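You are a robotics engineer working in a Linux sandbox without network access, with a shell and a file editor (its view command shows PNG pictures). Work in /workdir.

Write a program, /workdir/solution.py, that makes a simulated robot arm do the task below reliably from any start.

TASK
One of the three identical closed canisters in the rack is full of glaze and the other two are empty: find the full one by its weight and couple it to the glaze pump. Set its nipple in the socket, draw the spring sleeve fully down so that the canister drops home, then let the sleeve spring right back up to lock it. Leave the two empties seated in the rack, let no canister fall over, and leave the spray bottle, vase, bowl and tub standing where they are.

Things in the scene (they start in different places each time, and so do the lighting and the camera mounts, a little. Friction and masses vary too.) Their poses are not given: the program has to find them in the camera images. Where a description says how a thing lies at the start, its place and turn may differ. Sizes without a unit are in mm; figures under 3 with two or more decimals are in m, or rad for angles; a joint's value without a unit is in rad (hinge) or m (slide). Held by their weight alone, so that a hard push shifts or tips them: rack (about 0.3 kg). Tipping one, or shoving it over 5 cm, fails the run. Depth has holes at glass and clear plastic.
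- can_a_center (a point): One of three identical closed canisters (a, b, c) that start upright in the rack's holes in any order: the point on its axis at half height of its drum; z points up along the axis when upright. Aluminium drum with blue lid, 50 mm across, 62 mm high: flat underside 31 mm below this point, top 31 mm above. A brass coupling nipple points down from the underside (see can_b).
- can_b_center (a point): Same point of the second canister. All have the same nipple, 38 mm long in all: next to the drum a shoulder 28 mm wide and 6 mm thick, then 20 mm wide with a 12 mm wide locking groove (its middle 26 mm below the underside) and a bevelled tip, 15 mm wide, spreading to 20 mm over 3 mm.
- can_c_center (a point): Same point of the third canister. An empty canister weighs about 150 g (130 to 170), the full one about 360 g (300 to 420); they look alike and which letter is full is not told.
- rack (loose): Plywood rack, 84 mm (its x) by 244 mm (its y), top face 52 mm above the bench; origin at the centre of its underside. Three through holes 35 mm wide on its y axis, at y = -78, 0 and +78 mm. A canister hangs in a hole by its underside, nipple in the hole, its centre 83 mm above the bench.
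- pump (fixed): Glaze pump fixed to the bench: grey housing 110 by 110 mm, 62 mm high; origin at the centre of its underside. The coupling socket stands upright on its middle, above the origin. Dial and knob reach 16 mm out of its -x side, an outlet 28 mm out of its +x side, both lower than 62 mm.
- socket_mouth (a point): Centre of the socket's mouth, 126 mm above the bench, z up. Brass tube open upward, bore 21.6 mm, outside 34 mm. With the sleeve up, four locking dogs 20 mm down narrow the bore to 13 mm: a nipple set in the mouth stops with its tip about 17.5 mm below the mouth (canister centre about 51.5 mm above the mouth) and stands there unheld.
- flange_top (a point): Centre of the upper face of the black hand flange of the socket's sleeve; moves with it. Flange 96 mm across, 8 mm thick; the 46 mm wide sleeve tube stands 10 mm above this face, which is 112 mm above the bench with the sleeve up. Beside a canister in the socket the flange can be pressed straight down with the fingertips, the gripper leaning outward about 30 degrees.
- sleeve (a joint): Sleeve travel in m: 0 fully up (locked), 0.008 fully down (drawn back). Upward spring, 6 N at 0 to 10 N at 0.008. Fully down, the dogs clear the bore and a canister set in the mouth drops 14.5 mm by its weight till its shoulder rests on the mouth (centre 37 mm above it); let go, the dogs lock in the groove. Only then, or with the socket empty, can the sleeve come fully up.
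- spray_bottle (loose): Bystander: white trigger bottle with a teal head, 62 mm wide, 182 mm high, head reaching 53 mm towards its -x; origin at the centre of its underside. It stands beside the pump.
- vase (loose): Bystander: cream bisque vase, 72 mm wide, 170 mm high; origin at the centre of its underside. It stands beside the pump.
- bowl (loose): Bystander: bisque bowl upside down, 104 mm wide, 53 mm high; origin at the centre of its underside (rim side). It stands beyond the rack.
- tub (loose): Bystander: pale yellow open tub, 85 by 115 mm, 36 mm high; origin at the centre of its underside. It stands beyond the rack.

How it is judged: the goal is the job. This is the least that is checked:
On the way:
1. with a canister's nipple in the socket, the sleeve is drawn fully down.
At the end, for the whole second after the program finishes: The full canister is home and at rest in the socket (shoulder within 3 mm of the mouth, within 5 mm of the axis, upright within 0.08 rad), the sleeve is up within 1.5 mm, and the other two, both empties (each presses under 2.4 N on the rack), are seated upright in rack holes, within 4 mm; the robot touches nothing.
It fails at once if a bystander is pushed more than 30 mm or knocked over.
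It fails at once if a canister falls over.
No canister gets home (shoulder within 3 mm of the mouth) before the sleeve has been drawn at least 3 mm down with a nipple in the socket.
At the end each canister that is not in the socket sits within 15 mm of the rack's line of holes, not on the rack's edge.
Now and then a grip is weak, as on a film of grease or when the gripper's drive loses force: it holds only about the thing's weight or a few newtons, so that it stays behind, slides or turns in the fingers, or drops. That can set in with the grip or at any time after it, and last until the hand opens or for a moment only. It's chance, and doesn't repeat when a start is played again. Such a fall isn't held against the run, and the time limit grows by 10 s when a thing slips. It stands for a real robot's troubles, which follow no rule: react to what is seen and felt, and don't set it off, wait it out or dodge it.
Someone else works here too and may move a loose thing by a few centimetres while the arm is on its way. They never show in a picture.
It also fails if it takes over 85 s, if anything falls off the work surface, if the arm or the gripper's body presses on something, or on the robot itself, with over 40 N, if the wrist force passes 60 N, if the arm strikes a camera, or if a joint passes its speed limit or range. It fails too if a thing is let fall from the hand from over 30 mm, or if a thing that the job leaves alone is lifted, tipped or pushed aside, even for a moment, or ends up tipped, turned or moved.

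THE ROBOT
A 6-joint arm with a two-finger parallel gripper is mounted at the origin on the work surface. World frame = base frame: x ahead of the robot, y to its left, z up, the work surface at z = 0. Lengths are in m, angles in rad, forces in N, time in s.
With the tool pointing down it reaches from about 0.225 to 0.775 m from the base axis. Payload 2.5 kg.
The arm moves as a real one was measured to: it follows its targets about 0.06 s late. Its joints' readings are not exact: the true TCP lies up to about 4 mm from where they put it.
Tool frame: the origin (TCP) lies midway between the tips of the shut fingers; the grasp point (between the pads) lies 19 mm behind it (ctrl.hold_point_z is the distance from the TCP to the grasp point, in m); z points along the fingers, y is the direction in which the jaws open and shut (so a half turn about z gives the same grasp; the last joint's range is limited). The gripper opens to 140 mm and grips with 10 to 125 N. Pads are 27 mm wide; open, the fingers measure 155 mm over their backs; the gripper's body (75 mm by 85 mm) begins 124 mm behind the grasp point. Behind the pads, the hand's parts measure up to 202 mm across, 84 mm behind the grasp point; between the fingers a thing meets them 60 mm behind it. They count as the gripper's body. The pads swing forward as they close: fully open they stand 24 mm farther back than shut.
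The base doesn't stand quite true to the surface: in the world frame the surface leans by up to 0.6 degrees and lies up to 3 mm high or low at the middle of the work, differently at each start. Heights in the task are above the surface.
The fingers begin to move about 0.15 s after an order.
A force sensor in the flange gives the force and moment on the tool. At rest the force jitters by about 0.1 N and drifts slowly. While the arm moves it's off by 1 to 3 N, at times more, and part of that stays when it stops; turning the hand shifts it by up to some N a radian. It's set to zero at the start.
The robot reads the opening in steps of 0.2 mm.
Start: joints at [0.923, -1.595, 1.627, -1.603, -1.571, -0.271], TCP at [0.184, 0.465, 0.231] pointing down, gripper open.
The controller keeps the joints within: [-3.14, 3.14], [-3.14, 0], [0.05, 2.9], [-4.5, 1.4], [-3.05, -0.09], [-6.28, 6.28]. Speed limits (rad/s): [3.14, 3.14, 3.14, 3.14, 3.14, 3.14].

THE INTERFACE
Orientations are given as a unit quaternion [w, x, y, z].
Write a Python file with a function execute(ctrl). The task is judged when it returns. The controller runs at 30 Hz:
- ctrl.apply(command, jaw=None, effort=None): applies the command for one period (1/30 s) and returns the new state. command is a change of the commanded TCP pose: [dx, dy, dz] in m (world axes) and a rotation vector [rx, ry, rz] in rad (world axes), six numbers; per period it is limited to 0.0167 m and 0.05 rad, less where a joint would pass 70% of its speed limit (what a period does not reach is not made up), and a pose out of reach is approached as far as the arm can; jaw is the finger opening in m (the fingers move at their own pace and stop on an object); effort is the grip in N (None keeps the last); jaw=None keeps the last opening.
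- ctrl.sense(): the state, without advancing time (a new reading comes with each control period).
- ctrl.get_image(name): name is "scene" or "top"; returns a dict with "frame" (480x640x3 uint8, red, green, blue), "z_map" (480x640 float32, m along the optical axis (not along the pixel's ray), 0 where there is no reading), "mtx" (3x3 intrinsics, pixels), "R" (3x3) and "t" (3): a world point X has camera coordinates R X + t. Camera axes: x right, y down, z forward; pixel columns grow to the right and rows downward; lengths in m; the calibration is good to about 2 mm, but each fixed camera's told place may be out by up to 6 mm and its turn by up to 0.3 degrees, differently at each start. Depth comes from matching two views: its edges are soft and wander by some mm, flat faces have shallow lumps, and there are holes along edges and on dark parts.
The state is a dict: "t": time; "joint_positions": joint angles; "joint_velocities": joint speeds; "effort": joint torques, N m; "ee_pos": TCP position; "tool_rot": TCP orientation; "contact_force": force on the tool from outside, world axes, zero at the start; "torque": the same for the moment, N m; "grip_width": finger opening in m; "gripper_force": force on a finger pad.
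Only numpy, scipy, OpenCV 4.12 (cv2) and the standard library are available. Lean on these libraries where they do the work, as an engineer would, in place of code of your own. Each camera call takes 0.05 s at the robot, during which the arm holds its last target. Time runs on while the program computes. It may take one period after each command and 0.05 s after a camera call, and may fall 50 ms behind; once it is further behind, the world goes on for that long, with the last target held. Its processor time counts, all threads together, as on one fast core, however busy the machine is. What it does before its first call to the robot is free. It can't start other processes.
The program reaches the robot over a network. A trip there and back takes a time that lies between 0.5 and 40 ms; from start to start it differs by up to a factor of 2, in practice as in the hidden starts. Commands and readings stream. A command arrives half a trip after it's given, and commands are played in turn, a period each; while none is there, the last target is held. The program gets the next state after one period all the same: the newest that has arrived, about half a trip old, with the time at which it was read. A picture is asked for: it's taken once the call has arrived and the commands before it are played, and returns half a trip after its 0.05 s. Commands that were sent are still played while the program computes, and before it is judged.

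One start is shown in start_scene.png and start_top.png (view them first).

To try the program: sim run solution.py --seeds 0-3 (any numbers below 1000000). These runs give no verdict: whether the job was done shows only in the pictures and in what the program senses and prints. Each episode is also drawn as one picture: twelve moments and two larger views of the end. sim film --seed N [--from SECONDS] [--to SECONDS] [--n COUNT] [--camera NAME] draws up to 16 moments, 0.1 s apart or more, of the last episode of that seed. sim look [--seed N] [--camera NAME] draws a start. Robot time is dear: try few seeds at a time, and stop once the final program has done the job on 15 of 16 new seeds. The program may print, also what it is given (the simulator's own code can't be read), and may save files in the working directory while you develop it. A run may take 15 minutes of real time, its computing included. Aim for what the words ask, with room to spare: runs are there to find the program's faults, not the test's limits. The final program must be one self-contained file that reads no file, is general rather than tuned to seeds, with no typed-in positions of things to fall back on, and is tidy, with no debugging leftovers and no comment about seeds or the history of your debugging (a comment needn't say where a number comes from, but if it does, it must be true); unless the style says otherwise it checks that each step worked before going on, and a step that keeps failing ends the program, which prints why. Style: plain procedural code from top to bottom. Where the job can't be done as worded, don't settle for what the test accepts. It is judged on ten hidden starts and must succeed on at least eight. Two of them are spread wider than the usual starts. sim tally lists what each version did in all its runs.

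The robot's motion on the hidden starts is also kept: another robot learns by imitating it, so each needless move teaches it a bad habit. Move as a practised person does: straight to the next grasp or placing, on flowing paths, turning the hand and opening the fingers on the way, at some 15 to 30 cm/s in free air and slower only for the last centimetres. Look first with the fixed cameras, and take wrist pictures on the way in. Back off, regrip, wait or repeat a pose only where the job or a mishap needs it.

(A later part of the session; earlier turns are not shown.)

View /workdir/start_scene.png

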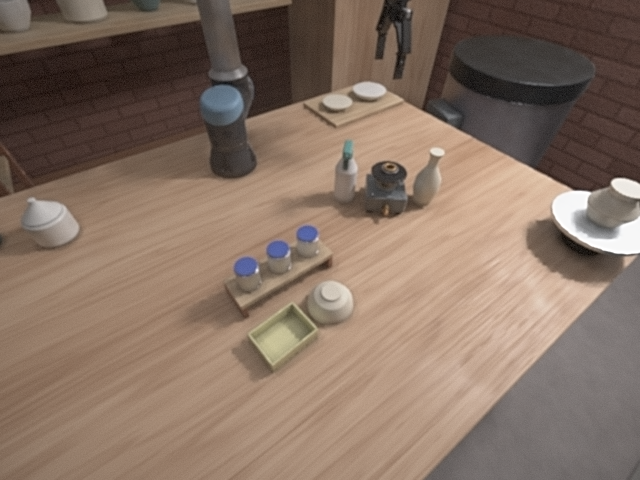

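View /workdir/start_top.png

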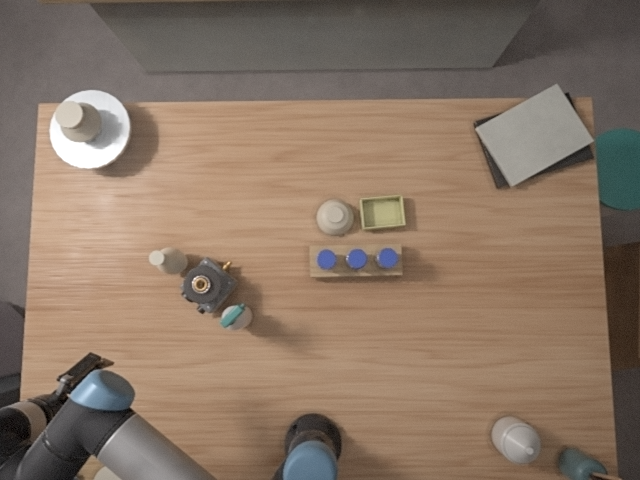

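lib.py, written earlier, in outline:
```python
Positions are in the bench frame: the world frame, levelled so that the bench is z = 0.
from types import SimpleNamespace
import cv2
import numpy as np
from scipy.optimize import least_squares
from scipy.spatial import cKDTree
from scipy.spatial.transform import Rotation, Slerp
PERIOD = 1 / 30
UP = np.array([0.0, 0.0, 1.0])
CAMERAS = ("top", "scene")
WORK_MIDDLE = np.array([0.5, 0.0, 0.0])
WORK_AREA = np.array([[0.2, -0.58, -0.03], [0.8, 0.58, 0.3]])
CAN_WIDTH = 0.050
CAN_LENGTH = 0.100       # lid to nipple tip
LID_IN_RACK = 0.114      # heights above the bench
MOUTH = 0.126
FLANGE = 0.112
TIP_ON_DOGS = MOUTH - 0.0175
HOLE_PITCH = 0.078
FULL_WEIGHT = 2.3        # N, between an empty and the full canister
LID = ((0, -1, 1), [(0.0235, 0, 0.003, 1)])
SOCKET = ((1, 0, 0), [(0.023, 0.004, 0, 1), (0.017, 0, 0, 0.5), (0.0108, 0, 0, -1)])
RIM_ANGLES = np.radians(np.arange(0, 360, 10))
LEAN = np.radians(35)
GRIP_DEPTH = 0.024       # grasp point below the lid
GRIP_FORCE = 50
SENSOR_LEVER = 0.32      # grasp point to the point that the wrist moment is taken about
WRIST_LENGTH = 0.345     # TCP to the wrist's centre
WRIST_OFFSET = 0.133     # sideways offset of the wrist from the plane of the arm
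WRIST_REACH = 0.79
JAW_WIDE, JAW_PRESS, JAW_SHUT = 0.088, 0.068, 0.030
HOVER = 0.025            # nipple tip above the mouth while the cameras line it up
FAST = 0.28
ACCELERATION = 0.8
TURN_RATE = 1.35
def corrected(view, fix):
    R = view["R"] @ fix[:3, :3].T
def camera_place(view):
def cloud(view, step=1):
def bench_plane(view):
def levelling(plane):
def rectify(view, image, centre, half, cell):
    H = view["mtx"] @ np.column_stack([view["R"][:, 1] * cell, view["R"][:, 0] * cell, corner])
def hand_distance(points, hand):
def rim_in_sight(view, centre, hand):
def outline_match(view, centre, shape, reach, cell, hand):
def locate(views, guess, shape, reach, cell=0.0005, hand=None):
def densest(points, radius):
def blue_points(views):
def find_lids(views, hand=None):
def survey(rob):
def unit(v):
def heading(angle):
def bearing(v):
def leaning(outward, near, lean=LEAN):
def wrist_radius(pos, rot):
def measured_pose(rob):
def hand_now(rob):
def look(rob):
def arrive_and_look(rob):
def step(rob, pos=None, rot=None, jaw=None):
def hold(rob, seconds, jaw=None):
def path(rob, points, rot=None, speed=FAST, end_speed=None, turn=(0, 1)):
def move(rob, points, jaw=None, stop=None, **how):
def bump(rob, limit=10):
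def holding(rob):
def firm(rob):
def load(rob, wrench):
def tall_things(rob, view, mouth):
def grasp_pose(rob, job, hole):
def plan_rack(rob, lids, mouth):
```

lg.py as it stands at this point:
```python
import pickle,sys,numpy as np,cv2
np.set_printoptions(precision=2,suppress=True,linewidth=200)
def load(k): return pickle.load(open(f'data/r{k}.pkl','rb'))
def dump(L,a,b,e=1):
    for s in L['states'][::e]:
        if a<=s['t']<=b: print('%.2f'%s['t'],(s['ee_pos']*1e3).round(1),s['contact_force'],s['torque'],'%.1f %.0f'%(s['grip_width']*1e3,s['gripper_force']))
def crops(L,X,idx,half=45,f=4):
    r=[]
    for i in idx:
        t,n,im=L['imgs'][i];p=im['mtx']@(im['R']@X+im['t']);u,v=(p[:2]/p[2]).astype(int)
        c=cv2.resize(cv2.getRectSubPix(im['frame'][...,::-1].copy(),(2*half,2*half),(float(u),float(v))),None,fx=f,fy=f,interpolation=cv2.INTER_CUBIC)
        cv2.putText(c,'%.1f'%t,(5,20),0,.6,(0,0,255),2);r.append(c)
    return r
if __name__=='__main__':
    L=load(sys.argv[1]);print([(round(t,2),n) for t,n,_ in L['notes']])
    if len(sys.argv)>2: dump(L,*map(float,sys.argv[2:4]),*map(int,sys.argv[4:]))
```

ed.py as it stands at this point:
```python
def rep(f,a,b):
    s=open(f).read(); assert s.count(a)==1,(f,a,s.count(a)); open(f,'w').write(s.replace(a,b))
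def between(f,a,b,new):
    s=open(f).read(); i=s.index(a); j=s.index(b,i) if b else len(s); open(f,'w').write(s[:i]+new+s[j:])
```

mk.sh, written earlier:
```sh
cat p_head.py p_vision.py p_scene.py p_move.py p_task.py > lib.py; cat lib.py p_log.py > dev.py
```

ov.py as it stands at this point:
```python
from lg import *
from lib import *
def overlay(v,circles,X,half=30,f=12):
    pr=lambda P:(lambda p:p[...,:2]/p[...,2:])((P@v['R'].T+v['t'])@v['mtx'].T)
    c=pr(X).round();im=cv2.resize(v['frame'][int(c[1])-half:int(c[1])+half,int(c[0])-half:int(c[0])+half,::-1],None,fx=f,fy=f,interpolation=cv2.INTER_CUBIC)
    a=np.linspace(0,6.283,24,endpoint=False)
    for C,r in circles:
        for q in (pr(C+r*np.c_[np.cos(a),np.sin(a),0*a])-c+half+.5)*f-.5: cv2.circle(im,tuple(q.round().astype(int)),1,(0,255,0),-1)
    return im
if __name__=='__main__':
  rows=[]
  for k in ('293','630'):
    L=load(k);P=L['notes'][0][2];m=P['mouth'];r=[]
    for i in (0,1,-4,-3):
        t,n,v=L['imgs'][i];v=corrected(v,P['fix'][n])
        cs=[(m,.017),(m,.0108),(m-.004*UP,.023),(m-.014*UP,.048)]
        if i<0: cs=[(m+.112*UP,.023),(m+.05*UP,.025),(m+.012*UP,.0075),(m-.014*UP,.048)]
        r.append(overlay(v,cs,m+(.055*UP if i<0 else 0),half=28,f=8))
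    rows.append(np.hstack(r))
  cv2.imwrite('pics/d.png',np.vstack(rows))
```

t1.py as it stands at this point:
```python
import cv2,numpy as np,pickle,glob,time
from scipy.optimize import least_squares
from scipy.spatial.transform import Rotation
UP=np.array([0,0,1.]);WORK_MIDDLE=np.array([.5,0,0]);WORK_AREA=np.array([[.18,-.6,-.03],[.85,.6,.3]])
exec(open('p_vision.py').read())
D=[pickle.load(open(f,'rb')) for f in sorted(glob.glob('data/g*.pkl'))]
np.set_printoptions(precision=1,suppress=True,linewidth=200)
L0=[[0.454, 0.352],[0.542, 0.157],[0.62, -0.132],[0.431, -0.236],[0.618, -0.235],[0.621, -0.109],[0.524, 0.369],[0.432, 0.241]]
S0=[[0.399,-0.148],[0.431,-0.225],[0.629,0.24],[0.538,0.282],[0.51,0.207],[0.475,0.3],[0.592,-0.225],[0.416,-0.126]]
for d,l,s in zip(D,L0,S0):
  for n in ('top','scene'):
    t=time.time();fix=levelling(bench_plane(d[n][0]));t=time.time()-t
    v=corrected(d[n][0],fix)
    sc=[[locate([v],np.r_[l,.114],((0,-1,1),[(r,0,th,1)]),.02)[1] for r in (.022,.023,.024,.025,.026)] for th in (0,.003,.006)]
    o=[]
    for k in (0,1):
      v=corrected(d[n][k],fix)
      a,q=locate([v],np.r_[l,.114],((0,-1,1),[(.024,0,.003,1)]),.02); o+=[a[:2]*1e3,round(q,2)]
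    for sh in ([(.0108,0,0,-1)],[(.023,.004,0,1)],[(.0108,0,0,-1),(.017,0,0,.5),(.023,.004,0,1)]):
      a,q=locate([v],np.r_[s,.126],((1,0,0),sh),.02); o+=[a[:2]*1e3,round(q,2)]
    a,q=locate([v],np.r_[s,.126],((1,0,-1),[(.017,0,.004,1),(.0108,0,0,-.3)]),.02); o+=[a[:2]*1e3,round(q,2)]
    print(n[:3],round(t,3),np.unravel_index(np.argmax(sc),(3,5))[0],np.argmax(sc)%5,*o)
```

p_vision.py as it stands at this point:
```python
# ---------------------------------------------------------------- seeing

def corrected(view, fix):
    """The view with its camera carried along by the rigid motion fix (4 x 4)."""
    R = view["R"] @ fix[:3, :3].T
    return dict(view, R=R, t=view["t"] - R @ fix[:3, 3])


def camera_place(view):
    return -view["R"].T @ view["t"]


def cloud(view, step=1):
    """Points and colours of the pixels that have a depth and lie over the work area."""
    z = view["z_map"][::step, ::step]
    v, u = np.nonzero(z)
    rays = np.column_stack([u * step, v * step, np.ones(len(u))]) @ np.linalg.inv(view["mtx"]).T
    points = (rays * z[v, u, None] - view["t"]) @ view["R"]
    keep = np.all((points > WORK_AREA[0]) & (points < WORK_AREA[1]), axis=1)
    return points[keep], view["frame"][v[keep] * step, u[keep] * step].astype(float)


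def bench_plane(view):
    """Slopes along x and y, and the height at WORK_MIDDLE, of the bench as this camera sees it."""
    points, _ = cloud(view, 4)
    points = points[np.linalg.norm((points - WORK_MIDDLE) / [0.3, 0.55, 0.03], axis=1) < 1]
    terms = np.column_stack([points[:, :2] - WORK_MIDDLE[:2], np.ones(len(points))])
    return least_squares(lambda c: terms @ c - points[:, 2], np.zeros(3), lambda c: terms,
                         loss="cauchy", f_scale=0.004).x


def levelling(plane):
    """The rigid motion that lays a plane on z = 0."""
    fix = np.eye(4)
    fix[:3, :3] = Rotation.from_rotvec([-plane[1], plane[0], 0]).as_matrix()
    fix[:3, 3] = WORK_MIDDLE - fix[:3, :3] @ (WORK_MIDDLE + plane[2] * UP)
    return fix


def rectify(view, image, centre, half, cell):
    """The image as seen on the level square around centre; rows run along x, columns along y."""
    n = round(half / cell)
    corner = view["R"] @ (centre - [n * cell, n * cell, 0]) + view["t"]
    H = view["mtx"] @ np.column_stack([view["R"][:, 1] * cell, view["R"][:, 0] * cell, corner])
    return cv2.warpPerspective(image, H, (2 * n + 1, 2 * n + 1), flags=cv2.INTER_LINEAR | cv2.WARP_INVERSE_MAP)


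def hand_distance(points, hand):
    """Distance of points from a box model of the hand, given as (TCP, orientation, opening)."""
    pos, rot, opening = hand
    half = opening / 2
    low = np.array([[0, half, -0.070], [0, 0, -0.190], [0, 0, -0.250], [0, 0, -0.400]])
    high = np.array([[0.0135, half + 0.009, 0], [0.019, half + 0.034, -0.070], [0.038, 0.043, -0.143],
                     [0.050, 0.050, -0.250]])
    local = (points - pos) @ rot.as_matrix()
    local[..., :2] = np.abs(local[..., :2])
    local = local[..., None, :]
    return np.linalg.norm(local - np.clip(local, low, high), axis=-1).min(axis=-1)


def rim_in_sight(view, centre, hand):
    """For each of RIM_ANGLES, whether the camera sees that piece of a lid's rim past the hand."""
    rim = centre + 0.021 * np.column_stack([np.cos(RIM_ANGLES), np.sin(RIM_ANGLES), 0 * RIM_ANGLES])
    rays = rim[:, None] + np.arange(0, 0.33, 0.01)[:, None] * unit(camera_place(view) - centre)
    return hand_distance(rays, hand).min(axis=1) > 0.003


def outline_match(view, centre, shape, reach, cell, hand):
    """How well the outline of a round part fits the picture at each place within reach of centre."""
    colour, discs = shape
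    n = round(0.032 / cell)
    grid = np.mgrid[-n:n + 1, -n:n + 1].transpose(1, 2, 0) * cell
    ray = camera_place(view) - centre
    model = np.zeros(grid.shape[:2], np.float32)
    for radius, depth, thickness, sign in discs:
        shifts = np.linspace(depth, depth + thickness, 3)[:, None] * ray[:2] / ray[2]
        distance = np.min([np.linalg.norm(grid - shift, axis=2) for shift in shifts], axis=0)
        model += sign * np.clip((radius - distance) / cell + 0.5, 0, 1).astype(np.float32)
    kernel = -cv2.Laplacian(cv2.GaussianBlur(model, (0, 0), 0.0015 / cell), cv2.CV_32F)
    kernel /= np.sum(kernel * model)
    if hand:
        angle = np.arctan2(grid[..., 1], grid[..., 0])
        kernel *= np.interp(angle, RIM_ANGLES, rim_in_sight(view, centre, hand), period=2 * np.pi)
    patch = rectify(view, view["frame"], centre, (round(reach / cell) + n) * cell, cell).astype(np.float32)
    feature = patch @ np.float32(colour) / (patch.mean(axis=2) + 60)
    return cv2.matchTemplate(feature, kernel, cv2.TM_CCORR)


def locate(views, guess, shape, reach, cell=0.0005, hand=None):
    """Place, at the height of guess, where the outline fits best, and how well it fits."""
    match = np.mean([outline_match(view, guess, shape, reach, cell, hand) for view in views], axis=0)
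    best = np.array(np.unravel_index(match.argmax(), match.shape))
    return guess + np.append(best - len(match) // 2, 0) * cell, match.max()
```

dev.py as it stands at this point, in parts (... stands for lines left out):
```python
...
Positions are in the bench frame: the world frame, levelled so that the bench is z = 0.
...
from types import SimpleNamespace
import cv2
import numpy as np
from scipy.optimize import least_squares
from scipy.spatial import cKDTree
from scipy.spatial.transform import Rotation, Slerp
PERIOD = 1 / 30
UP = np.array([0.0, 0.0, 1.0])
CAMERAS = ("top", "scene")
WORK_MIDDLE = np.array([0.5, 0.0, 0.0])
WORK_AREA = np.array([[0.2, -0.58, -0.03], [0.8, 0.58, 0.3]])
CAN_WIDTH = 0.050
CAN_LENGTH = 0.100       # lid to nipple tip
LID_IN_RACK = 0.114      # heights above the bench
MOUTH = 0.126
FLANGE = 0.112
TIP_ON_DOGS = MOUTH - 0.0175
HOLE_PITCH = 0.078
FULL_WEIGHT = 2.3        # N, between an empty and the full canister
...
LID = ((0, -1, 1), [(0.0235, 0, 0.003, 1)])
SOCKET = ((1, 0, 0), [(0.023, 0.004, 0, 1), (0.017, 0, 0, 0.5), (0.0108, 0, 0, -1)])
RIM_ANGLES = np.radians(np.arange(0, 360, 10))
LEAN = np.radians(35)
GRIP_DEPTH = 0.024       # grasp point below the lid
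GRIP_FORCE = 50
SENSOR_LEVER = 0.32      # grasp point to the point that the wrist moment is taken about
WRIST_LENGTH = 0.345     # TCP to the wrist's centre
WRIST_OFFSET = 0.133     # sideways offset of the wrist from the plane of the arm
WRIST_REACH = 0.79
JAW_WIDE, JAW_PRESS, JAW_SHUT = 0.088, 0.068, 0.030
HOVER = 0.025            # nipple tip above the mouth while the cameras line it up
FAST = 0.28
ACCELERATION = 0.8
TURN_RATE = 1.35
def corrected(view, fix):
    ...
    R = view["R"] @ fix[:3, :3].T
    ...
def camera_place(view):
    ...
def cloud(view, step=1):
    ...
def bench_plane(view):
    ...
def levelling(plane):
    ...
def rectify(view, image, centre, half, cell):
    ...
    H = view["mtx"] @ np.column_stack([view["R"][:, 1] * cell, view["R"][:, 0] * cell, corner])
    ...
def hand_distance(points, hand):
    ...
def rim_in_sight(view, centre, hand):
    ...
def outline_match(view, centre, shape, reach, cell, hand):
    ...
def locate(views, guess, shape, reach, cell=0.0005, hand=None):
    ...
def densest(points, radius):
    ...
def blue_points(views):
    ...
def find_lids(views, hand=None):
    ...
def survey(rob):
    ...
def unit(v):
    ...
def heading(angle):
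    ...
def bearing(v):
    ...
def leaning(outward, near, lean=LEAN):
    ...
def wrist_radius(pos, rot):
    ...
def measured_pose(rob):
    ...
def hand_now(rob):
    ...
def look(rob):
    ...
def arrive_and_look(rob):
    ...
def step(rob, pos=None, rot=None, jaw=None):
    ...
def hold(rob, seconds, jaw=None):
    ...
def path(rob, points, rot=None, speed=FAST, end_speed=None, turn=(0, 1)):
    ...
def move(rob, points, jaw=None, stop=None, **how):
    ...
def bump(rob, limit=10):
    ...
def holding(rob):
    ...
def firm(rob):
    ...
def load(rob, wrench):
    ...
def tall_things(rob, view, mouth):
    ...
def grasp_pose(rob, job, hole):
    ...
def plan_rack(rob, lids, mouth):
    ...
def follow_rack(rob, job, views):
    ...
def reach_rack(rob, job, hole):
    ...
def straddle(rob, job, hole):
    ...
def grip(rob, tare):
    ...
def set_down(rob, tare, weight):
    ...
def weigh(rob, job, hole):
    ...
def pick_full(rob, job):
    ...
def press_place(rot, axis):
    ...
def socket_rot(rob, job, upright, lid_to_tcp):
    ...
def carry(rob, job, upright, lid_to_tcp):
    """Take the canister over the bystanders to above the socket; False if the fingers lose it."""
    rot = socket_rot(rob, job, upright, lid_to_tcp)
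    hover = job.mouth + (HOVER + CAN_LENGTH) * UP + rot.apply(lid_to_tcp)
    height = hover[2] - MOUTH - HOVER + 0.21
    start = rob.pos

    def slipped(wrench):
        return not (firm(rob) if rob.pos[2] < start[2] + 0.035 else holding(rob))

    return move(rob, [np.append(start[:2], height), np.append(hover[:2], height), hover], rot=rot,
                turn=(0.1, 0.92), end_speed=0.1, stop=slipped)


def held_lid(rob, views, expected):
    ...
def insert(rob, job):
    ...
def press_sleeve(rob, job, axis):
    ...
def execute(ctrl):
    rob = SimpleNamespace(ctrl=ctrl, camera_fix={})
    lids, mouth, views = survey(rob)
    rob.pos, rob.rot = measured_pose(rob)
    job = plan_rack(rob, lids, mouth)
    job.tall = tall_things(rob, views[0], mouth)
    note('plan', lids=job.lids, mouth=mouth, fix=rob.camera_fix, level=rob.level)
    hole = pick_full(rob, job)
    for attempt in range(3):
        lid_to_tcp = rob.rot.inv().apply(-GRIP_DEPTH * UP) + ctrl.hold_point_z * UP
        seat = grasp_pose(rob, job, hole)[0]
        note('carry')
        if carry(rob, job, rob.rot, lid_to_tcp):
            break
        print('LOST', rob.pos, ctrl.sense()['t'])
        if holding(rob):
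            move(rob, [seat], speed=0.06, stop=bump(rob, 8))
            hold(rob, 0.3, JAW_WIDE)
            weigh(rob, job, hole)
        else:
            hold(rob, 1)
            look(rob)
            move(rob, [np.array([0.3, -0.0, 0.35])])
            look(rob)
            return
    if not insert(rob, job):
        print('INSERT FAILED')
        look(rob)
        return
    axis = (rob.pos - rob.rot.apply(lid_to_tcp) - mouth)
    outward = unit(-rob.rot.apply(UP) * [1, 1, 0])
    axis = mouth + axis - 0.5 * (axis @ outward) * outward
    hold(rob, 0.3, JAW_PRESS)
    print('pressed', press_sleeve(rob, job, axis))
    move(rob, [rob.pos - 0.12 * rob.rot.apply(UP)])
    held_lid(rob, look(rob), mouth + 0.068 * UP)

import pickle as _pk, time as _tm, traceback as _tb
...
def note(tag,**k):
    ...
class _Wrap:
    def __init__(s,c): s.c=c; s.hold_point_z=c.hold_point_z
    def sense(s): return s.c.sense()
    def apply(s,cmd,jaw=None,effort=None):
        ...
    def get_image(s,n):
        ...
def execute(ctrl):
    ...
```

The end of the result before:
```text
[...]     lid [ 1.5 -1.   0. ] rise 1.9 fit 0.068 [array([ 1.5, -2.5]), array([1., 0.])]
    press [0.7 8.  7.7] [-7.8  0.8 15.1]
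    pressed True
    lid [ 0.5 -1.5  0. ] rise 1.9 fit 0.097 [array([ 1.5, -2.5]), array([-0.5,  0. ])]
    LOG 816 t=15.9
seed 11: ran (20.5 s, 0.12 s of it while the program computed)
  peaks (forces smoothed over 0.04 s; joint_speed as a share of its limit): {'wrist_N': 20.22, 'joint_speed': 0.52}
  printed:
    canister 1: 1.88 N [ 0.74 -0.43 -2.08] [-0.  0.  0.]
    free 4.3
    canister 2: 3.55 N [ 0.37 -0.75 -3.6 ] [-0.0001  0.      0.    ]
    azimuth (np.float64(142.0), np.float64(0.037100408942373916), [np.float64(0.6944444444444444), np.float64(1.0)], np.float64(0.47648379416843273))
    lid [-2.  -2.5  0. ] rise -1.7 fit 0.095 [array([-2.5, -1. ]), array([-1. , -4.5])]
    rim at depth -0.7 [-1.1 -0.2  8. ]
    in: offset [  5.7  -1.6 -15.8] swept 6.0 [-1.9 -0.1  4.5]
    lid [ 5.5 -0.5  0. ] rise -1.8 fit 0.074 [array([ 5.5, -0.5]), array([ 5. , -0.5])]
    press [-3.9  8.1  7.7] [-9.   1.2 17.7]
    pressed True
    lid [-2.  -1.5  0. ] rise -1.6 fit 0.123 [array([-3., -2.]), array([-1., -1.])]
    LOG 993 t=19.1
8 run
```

```bash
cd /workdir; cat > t3.py <<'E'
from ov import *
K='630 817 293 923 783 088 455 116 260 641 816 993'.split()
res={}
for k in K:
    L=load(k);P=L['notes'][0][2];m=P['mouth']
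    S=[s for s in L['states'] if s['jaw'] in(None,.03)]
    tc=[t for t,n,_ in L['notes'] if n=='carry'][0];th=[t for t,n,_ in L['notes'] if n=='in'][0]
    w=[(round(s['t'],1),round(s['grip_width']*1e3,1),round(s['gripper_force'])) for s in L['states'] if tc-.8<s['t']<th]
    print(k,m[:2],[b for a,b in zip([(0,0,0)]+w,w) if abs(a[1]-b[1])>.25 or abs(a[2]-b[2])>6])
    for c,n in enumerate(CAMERAS):
        v0=corrected(L['imgs'][c][2],P['fix'][n]);v1=corrected(L['imgs'][c-2][2],P['fix'][n])
        lid=locate([v1],m+.068*UP,LID,.01,.00025)[0]
        for name,sh in dict(cur=SOCKET,green=((0,1,0),SOCKET[1]),luma=((.3,.6,.1),SOCKET[1]),blue=((0,0,1),[(.023,.004,0,1)]),slv=((.3,.6,.1),[(.023,.004,0,1)]),bore=((.3,.6,.1),[(.0108,0,0,-1),(.017,0,0,.5)]),brass=((0,1,-1),[(.017,0,.004,1)])).items():
            res.setdefault((n,name),[]).append((lid-locate([v0],m,sh,.008,.00025)[0])[:2]*1e3)
for k,v in res.items(): print(k,np.mean(v,0),np.std(v,0))
print(np.array(res['top','cur']).T,np.array(res['top','luma']).T,sep='\n')
E
python3 t3.py
```

```text
Traceback (most recent call last):
  File "/workdir/t3.py", line 5, in <module>
    L=load(k);P=L['notes'][0][2];m=P['mouth']
TypeError: load() missing 1 required positional argument: 'wrench'
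```

```bash
cd /workdir; sed -i 's/^from lib import \*/from lib import *\nfrom lg import load/' ov.py; python3 t3.py
```

```text
630 [0.53 0.28] [(4.5, 63.6, 0), (4.6, 55.2, 0), (4.6, 48.6, 50)]
817 [ 0.4  -0.15] [(10.4, 63.6, 0), (10.4, 55.4, 2), (10.4, 48.2, 50)]
293 [0.63 0.24] [(7.2, 63.6, 0), (7.3, 55.2, 0), (7.3, 48.6, 51)]
923 [ 0.43 -0.23] [(3.7, 63.6, 0), (3.8, 55.2, 0), (3.8, 47.6, 37), (3.8, 47.2, 50)]
783 [0.51 0.21] [(7.5, 61.4, 0), (7.6, 53.2, 2), (7.6, 48.4, 50)]
088 [ 0.59 -0.23] [(3.4, 61.4, 0), (3.4, 53.2, 2), (3.4, 48.4, 50)]
455 [0.47 0.3 ] [(7.2, 63.6, 0), (7.2, 55.2, 0), (7.3, 48.6, 50)]
116 [ 0.42 -0.13] [(3.1, 69.8, 0), (3.1, 61.4, 0), (3.2, 53.2, 1), (3.2, 47.6, 49)]
260 [0.42 0.3 ] [(7.7, 61.4, 0), (7.8, 53.2, 1), (7.8, 48.4, 50)]
641 [ 0.46 -0.14] [(9.0, 69.8, 0), (9.0, 61.4, 0), (9.1, 53.2, 0), (9.1, 47.2, 50)]
816 [0.64 0.2 ] [(7.4, 61.4, 0), (7.4, 53.2, 0), (7.4, 48.6, 50)]
993 [0.52 0.19] [(7.5, 61.4, 0), (7.5, 53.2, 2), (7.5, 48.0, 49)]
('top', 'cur') [ 0.31 -2.35] [1.85 0.93]
('top', 'green') [ 0.33 -2.4 ] [1.88 0.94]
('top', 'luma') [ 0.33 -2.4 ] [1.88 0.94]
('top', 'blue') [ 0.44 -2.1 ] [1.79 1.01]
('top', 'slv') [ 0.44 -2.1 ] [1.79 1.01]
('top', 'bore') [ 0.17 -2.83] [2.08 0.86]
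('top', 'brass') [ 0.81 -1.75] [1.8  1.08]
('scene', 'cur') [-0.35 -0.19] [0.43 1.32]
('scene', 'green') [-0.13 -0.46] [0.45 1.12]
('scene', 'luma') [-0.17 -0.37] [0.44 1.18]
('scene', 'blue') [-0.65  0.1 ] [0.51 0.84]
('scene', 'slv') [-0.65  0.17] [0.48 0.99]
('scene', 'bore') [ 1.42 -2.9 ] [1.59 1.67]
('scene', 'brass') [-1.08  2.  ] [1.3 3.9]
[[ 1.5  -1.75  1.5   1.    2.75 -2.    3.    0.5  -0.25 -1.5   1.75 -2.75]
 [-1.   -1.   -2.5  -4.25 -1.75 -2.5  -1.5  -3.25 -2.75 -3.25 -2.5  -2.  ]]
[[ 1.5  -1.75  1.5   1.    2.75 -2.    3.25  0.5  -0.25 -1.5   1.75 -2.75]
 [-1.   -1.   -2.75 -4.25 -1.75 -2.5  -1.5  -3.25 -2.75 -3.25 -2.75 -2.  ]]
```

```bash
cd /workdir; cat > t4.py <<'E'
from ov import *
rows=[[],[]]
for k in '923 455 993 116 783'.split():
    L=load(k);P=L['notes'][0][2];m=P['mouth']
    v0=corrected(L['imgs'][0][2],P['fix']['top']);v1=corrected(L['imgs'][-2][2],P['fix']['top'])
    for j,(v,X,rr) in enumerate(((v0,m,(.0108,.017)),(v1,m+.068*UP,(.0235,)))):
        p=rectify(v,v['frame'],X,.06,.00033)[::-1,::-1,::-1].copy();c=len(p)//2
        for r in rr: cv2.circle(p,(c,c),round(r/.00033),(0,255,0),1)
        rows[j].append(p)
    g=[cv2.cvtColor(v['frame'],cv2.COLOR_RGB2GRAY).astype('f4')[60:200,150:490] for v in (v0,v1)]
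    print(k,cv2.phaseCorrelate(*g),camera_place(v0),camera_place(L['imgs'][0][2]),camera_place(L['imgs'][-2][2]))
cv2.imwrite('pics/d.png',np.vstack([np.hstack(r) for r in rows]))
E
python3 t4.py
```

View /workdir/pics/d.png

```text
923 ((0.022793418373368013, -0.009342750294138114), 1.0139042771892783) [ 0.41 -0.04  1.26] [ 0.4  -0.04  1.26] [ 0.4  -0.04  1.26]
455 ((-0.05039392723492142, 0.02344627131292043), 0.9982225385712988) [ 0.38 -0.02  1.23] [ 0.39 -0.02  1.23] [ 0.39 -0.02  1.23]
993 ((0.013186206458385641, 0.005000721260287833), 1.0253806412955861) [ 0.39 -0.03  1.26] [ 0.39 -0.02  1.26] [ 0.39 -0.02  1.26]
116 ((-0.0025275730398277574, -0.03982690106072084), 1.0184614550920181) [ 0.37 -0.02  1.24] [ 0.36 -0.04  1.24] [ 0.36 -0.04  1.24]
783 ((-0.03457557077260276, 0.013191251904459023), 1.0092095532535035) [ 0.4  -0.03  1.25] [ 0.41 -0.03  1.25] [ 0.41 -0.03  1.25]
```

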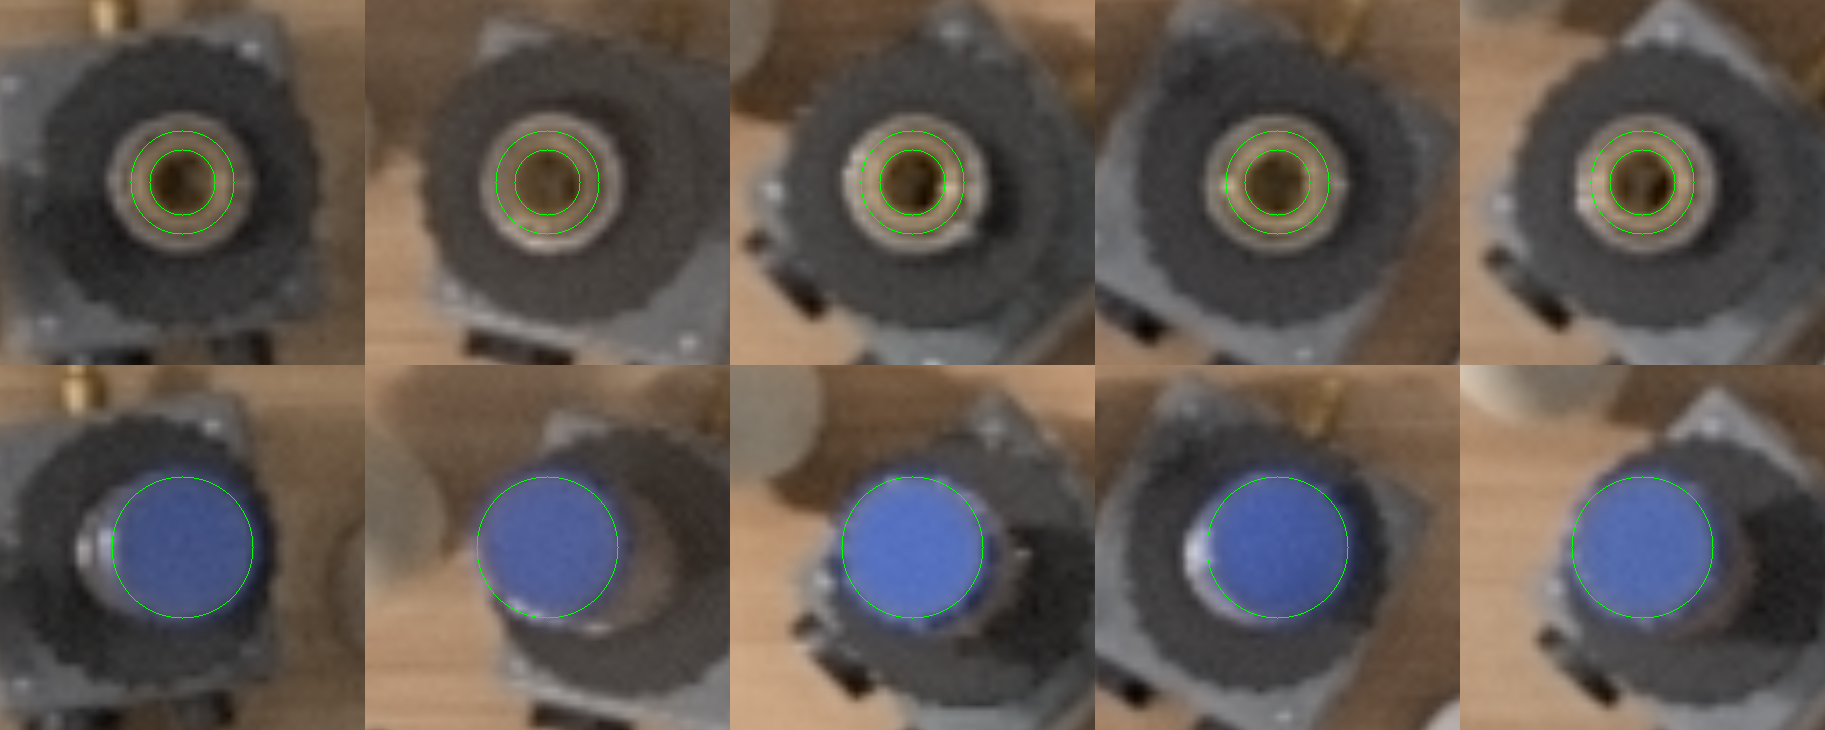

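```bash
cd /workdir; python3 - <<'E'
from ed import *
rep('p_vision.py','feature = patch @ np.float32(colour) / (patch.mean(axis=2) + 60)','feature = patch @ np.float32(colour) / (patch.mean() + 60)')
E
sh mk.sh; cat > t3.py <<'E'
from ov import *
K='630 817 293 923 783 088 455 116 260 641 816 993'.split()
res={}
for k in K:
    L=load(k);P=L['notes'][0][2];m=P['mouth']
    for c,n in enumerate(CAMERAS):
        v0=corrected(L['imgs'][c][2],P['fix'][n]);v1=corrected(L['imgs'][c-2][2],P['fix'][n])
        s=locate([v0],m,SOCKET,.008,.00025)[0]
        res.setdefault((n,'sock'),[]).append((s-m)[:2]*1e3)
        for col in ((0,-1,1),(-1,0,1),(-.3,-.59,.89)):
          for r in (.0225,.0235,.0245):
            lid,q=locate([v1],m+.068*UP,(col,[(r,0,.003,1)]),.01,.00025)
            res.setdefault((n,col,r),[]).append(np.r_[(lid-s)[:2]*1e3,q*100])
for k,v in res.items(): print(k,np.mean(v,0),np.std(v,0))
E
python3 t3.py
```

```text
('top', 'sock') [0.08 0.21] [0.16 0.27]
('top', (0, -1, 1), 0.0225) [ 0.52 -0.44 13.41] [0.66 0.51 1.15]
('top', (0, -1, 1), 0.0235) [ 0.46 -0.56 13.75] [0.61 0.47 1.13]
('top', (0, -1, 1), 0.0245) [ 0.48 -0.6  13.6 ] [0.6  0.48 1.07]
('top', (-1, 0, 1), 0.0225) [ 0.58 -0.5  19.01] [0.58 0.52 1.68]
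('top', (-1, 0, 1), 0.0235) [ 0.54 -0.62 19.4 ] [0.6  0.54 1.62]
('top', (-1, 0, 1), 0.0245) [ 0.54 -0.67 19.09] [0.56 0.59 1.51]
('top', (-0.3, -0.59, 0.89), 0.0225) [ 0.56 -0.48 13.61] [0.61 0.52 1.17]
('top', (-0.3, -0.59, 0.89), 0.0235) [ 0.52 -0.56 13.93] [0.58 0.49 1.14]
('top', (-0.3, -0.59, 0.89), 0.0245) [ 0.5  -0.62 13.75] [0.58 0.48 1.07]
('scene', 'sock') [-0.81  1.25] [0.85 1.27]
('scene', (0, -1, 1), 0.0225) [-0.27 -0.38  9.43] [0.63 0.7  2.98]
('scene', (0, -1, 1), 0.0235) [-0.31 -0.42  9.51] [0.61 0.71 3.08]
('scene', (0, -1, 1), 0.0245) [-0.29 -0.42  9.25] [0.61 0.75 3.  ]
('scene', (-1, 0, 1), 0.0225) [-0.1  -0.6  14.09] [0.69 0.62 4.47]
('scene', (-1, 0, 1), 0.0235) [-0.04 -0.71 14.13] [0.64 0.68 4.58]
('scene', (-1, 0, 1), 0.0245) [ 0.08 -0.79 13.69] [0.67 0.74 4.42]
('scene', (-0.3, -0.59, 0.89), 0.0225) [-0.25 -0.48  9.79] [0.64 0.66 3.1 ]
('scene', (-0.3, -0.59, 0.89), 0.0235) [-0.17 -0.52  9.85] [0.66 0.67 3.19]
('scene', (-0.3, -0.59, 0.89), 0.0245) [-0.1  -0.56  9.56] [0.61 0.72 3.09]
```

```bash
cd /workdir; cat > t5.py <<'E'
from ov import *
K='630 817 293 923 783 088 455 116 260 641 816 993'.split()
for k in K:
    L=load(k);P=L['notes'][0][2];m=P['mouth'];N={n:(t,d) for t,n,d in L['notes']}
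    t,H=N['hover'];i=max(j for j,x in enumerate(L['imgs']) if x[0]<=t)
    V=[corrected(v,P['fix'][n]) for _,n,v in L['imgs'][i-1:i+1]]
    hand=(H['pos'],Rotation.from_quat(H['rot']),.049)
    X=m+.125*UP;lid,q=locate(V,X,LID,.025,hand=hand)
    true=m+H['pos']-N['in'][1]['pos']
    p,_=cloud(V[1]);p=p-lid
    n=p[(np.linalg.norm(p[:,:2],axis=1)<.05)&(p[:,2]>-.095)&(p[:,2]<-.072)]
    away=unit((lid-camera_place(V[1]))*[1,1,0]);side=np.cross(UP,away)
    c=densest(n,.012)
    print(k,'lid-true',(lid-true)[:2]*1e3,round(q,3),len(n),'nipple',np.array([np.percentile(n@away,25),np.median(n@side),c@away,c@side])*1e3,'true',np.array([(true-lid)@away,(true-lid)@side])*1e3)
E
python3 t5.py
python3 - <<'E'
s=open('/workdir/dev.py').read()
s=s.replace("    def slipped(wrench):\n","    def slipped(wrench):\n        if np.linalg.norm((rob.pos-start)[:2])>0.07+0.1*(job.lids[0][0]*1000%1): rob.ctrl.apply(np.zeros(6),jaw=.06); return True\n").replace("        if holding(rob):\n            move(rob, [seat]","        if 0:\n            move(rob, [seat]")
open('/workdir/drop.py','w').write(s)
E
sim run drop.py --seeds 4,5,7
```

```text
630 lid-true [0.34 0.25] 0.047 37 nipple [-2.26  1.59  1.84  0.93] true [-0.05  0.42]
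817 lid-true [ 2.18 -0.32] 0.083 49 nipple [-8.7  -0.7  -8.32 -1.65] true [2.15 0.5 ]
293 lid-true [1.49 0.13] 0.074 39 nipple [-6.11  2.36 -3.67  3.53] true [0.47 1.43]
923 lid-true [-0.05  0.53] 0.094 47 nipple [-6.54  2.96 -4.96  1.66] true [-0.16  0.51]
783 lid-true [ 0.95 -0.23] 0.076 39 nipple [-6.04 -0.45 -2.62 -0.9 ] true [0.75 0.63]
088 lid-true [-0.15  0.12] 0.107 31 nipple [-11.71  -0.76  -9.85  -0.34] true [-0.18  0.07]
455 lid-true [ 0.01 -0.  ] 0.044 37 nipple [-1.1   1.92  0.98  1.36] true [0.01 0.01]
116 lid-true [-1.06  0.04] 0.092 31 nipple [-9.67 -2.35 -8.26 -2.73] true [-0.97 -0.42]
260 lid-true [ 0.21 -0.05] 0.055 45 nipple [-3.71  2.62 -2.03  3.64] true [0.17 0.13]
641 lid-true [-0.19  0.99] 0.096 31 nipple [-10.17   1.49  -9.3    1.41] true [-0.61  0.8 ]
816 lid-true [0. 1.] 0.074 33 nipple [-5.33  0.98 -1.68  0.46] true [-0.9   0.43]
993 lid-true [ 3.15 -1.57] 0.093 31 nipple [-5.43  4.96 -4.97  6.24] true [3.07 1.72]
seed 4: ran (13.57 s, 0.06 s of it while the program computed)
  peaks (forces smoothed over 0.04 s; joint_speed as a share of its limit): {'wrist_N': 9.21, 'joint_speed': 0.52}
  printed:
    canister 1: 1.39 N [ 0.63  0.01 -1.83] [ 0.0001 -0.      0.    ]
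    free 4.3
    canister 2: 3.88 N [ 0.6  -0.12 -4.23] [ 0.0001 -0.      0.    ]
    azimuth (np.float64(150.0), np.float64(0.034952760970362304), [np.float64(0.6666666666666666), np.float64(1.0)], np.float64(0.4595443150752828))
    LOST [ 0.59716987 -0.12453172  0.27059994] 9.4917
    LOG 783 t=12.3
seed 5: ran (9.33 s, 0.06 s of it while the program computed)
  peaks (forces smoothed over 0.04 s; joint_speed as a share of its limit): {'wrist_N': 5.78, 'joint_speed': 0.5}
  printed:
    canister 1: 3.32 N [-0.18 -0.38 -3.7 ] [ 0.0001 -0.      0.    ]
    azimuth (np.float64(158.0), np.float64(0.03569144516363226), [np.float64(0.5555555555555556), np.float64(1.0)], np.float64(0.44550590061979445))
    LOST [0.52193079 0.17985937 0.27059994] 5.3833
    LOG 088 t=8.0
seed 7: ran (8.91 s, 0.07 s of it while the program computed)
  peaks (forces smoothed over 0.04 s; joint_speed as a share of its limit): {'wrist_N': 8.61, 'joint_speed': 0.26}
  printed:
    canister 1: 3.55 N [-0.47 -0.2  -4.4 ] [-0.0001 -0.      0.    ]
    azimuth (np.float64(86.0), np.float64(0.03414339151044826), [np.float64(0.6111111111111112), np.float64(0.7777777777777778)], np.float64(0.43344768737830686))
    LOST [0.41543126 0.14400767 0.27059994] 5.2917
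    LOG 116 t=7.6
seed 4 drawn, picture: /workdir/pics/film_26_4.png
seed 5 drawn, picture: /workdir/pics/film_26_5.png
seed 7 drawn, picture: /workdir/pics/film_26_7.png
3 run
```

```bash
cd /workdir; python3 - <<'E'
import cv2,numpy as np
cv2.imwrite('pics/d.png',np.vstack([cv2.imread(f'pics/film_26_{s}.png')[675:] for s in (4,5,7)]))
E
```

View /workdir/pics/d.png

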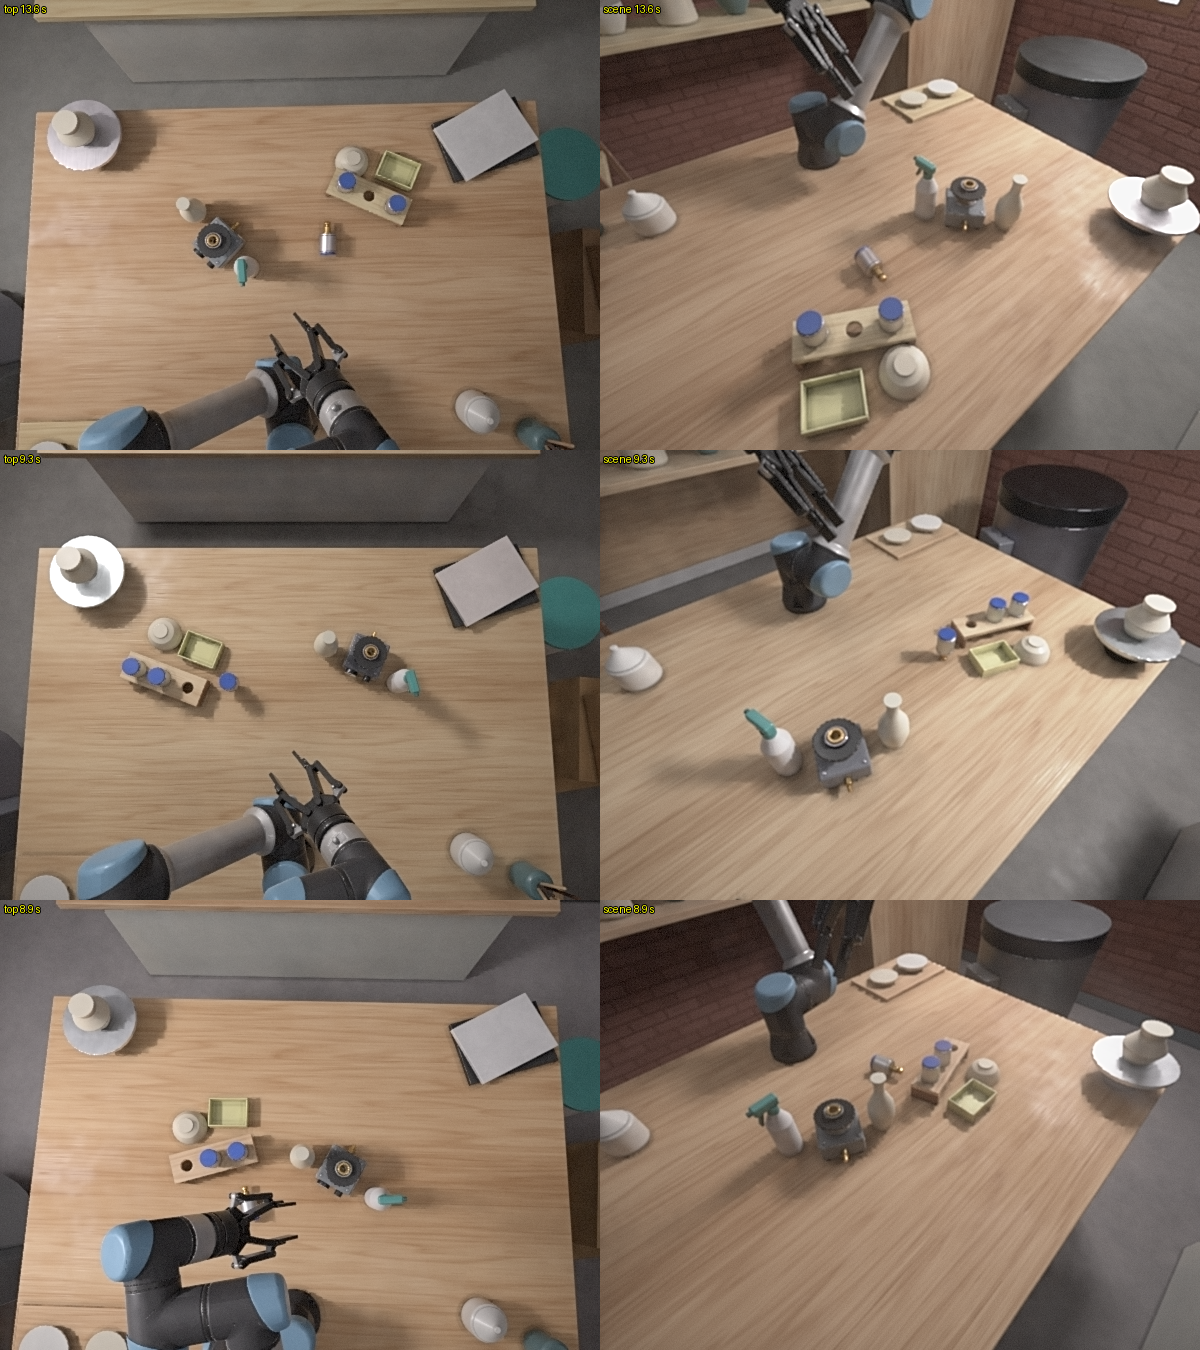

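```bash
cd /workdir; python3 - <<'E'
from ed import *
s=open('p_scene.py').read()
s+='''def surface_distance(points, lid, axis):
    """Signed distance of points from a canister's surface; axis points from the nipple to the lid."""
    depth = (lid - points) @ axis
    radius = np.linalg.norm(lid - points - depth[:, None] * axis, axis=1)
    parts = [np.array([radius - half_width, np.abs(depth - middle) - half_length])
             for half_width, middle, half_length in ((0.025, 0.031, 0.031), (0.010, 0.069, 0.031))]
    return np.min([np.linalg.norm(part.clip(min=0), axis=0) + part.max(axis=0).clip(max=0) for part in parts], axis=0)


def find_fallen(views, known, hand):
    """Lid and axis of a canister that has turned up among the known points of the scene, or None."""
    points = np.vstack([cloud(view)[0] for view in views])
    points = points[(points[:, 2] > 0.018) & (points[:, 2] < 0.16)]
    points = points[(cKDTree(known).query(points)[0] > 0.008) & (hand_distance(points, hand) > 0.02)]
    if len(points) < 150:
        return None
    middle = densest(points, 0.035)
    points = points[np.linalg.norm((points - middle)[:, :2], axis=1) < 0.08][::2]
    blue = blue_points(views)
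    blue = blue[np.linalg.norm(blue - middle, axis=1) < 0.06][::3]

    def misfit(x):
        axis = unit(x[3:])
        lid = x[:3] + 0.031 * axis
        return np.concatenate([surface_distance(points, lid, axis), (lid - blue) @ axis, [x[3:] @ x[3:] - 1]])

    starts = [UP, -UP] + [heading(angle) for angle in np.arange(6) * np.pi / 3]
    fit = min((least_squares(misfit, np.append(middle - 0.015 * UP, axis), loss="cauchy", f_scale=0.003,
                             x_scale=[0.03] * 3 + [1] * 3, max_nfev=25) for axis in starts), key=lambda fit: fit.cost)
    axis = unit(fit.x[3:])
    lid = fit.x[:3] + 0.031 * axis
    on_surface = np.abs(surface_distance(points, lid, axis)) < 0.005
    print('fallen', lid.round(3), axis.round(2), len(points), len(blue), on_surface.mean())
    return (lid, axis) if on_surface.sum() > 120 and on_surface.mean() > 0.6 else None


'''
open('p_scene.py','w').write(s)
E
sh mk.sh; cat > t6.py <<'E'
from ov import *
import time
rows=[]
for k in '630 817 293 923 455 260 641 816 993'.split():
    L=load(k);a,b=L['imgs'][0][2]['frame'],L['imgs'][-2][2]['frame']
    rows.append(cv2.addWeighted(a,.5,b,.5,0)[130:380,110:530,::-1])
cv2.imwrite('pics/d.png',np.vstack([np.hstack(rows[i:i+3]) for i in (0,3,6)]))
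for k in '783 088 116'.split():
    L=load(k);P=L['notes'][0][2]
    V=[corrected(v,P['fix'][n]) for _,n,v in L['imgs']]
    known=np.vstack([cloud(v)[0] for v in V[:2]]);known=known[known[:,2]>.01]
    for vs,t in ((V[-4:-2],L['imgs'][-3][0]),(V[-2:],L['imgs'][-1][0])):
        s=min(L['states'],key=lambda s:abs(s['t']-t));hand=(s['ee_pos'],Rotation.from_quat(np.roll(s['tool_rot'],-1)),s['grip_width'])
        t=time.time();r=find_fallen(vs,known,hand);print(k,r is not None,time.time()-t)
E
python3 t6.py
```

View /workdir/pics/d.png

```text
fallen [ 0.67 -0.17  0.11] [-0.17  0.08  0.98] 1100 198 0.4536363636363636
783 False 0.3607056140899658
fallen [ 0.67 -0.17  0.11] [-0.14  0.05  0.99] 1134 226 0.4523809523809524
783 False 0.3242614269256592
fallen [0.51 0.17 0.1 ] [-0.05 -0.    1.  ] 298 76 0.802013422818792
088 True 0.30970168113708496
fallen [0.51 0.18 0.1 ] [0.   0.07 1.  ] 425 137 0.7811764705882352
088 True 0.25291895866394043
fallen [0.27 0.12 0.02] [-0.94 -0.32 -0.11] 463 3 0.8552915766738661
116 True 0.27930426597595215
fallen [0.26 0.13 0.02] [-0.95 -0.29 -0.08] 318 0 0.6855345911949685
116 True 0.26020264625549316
```

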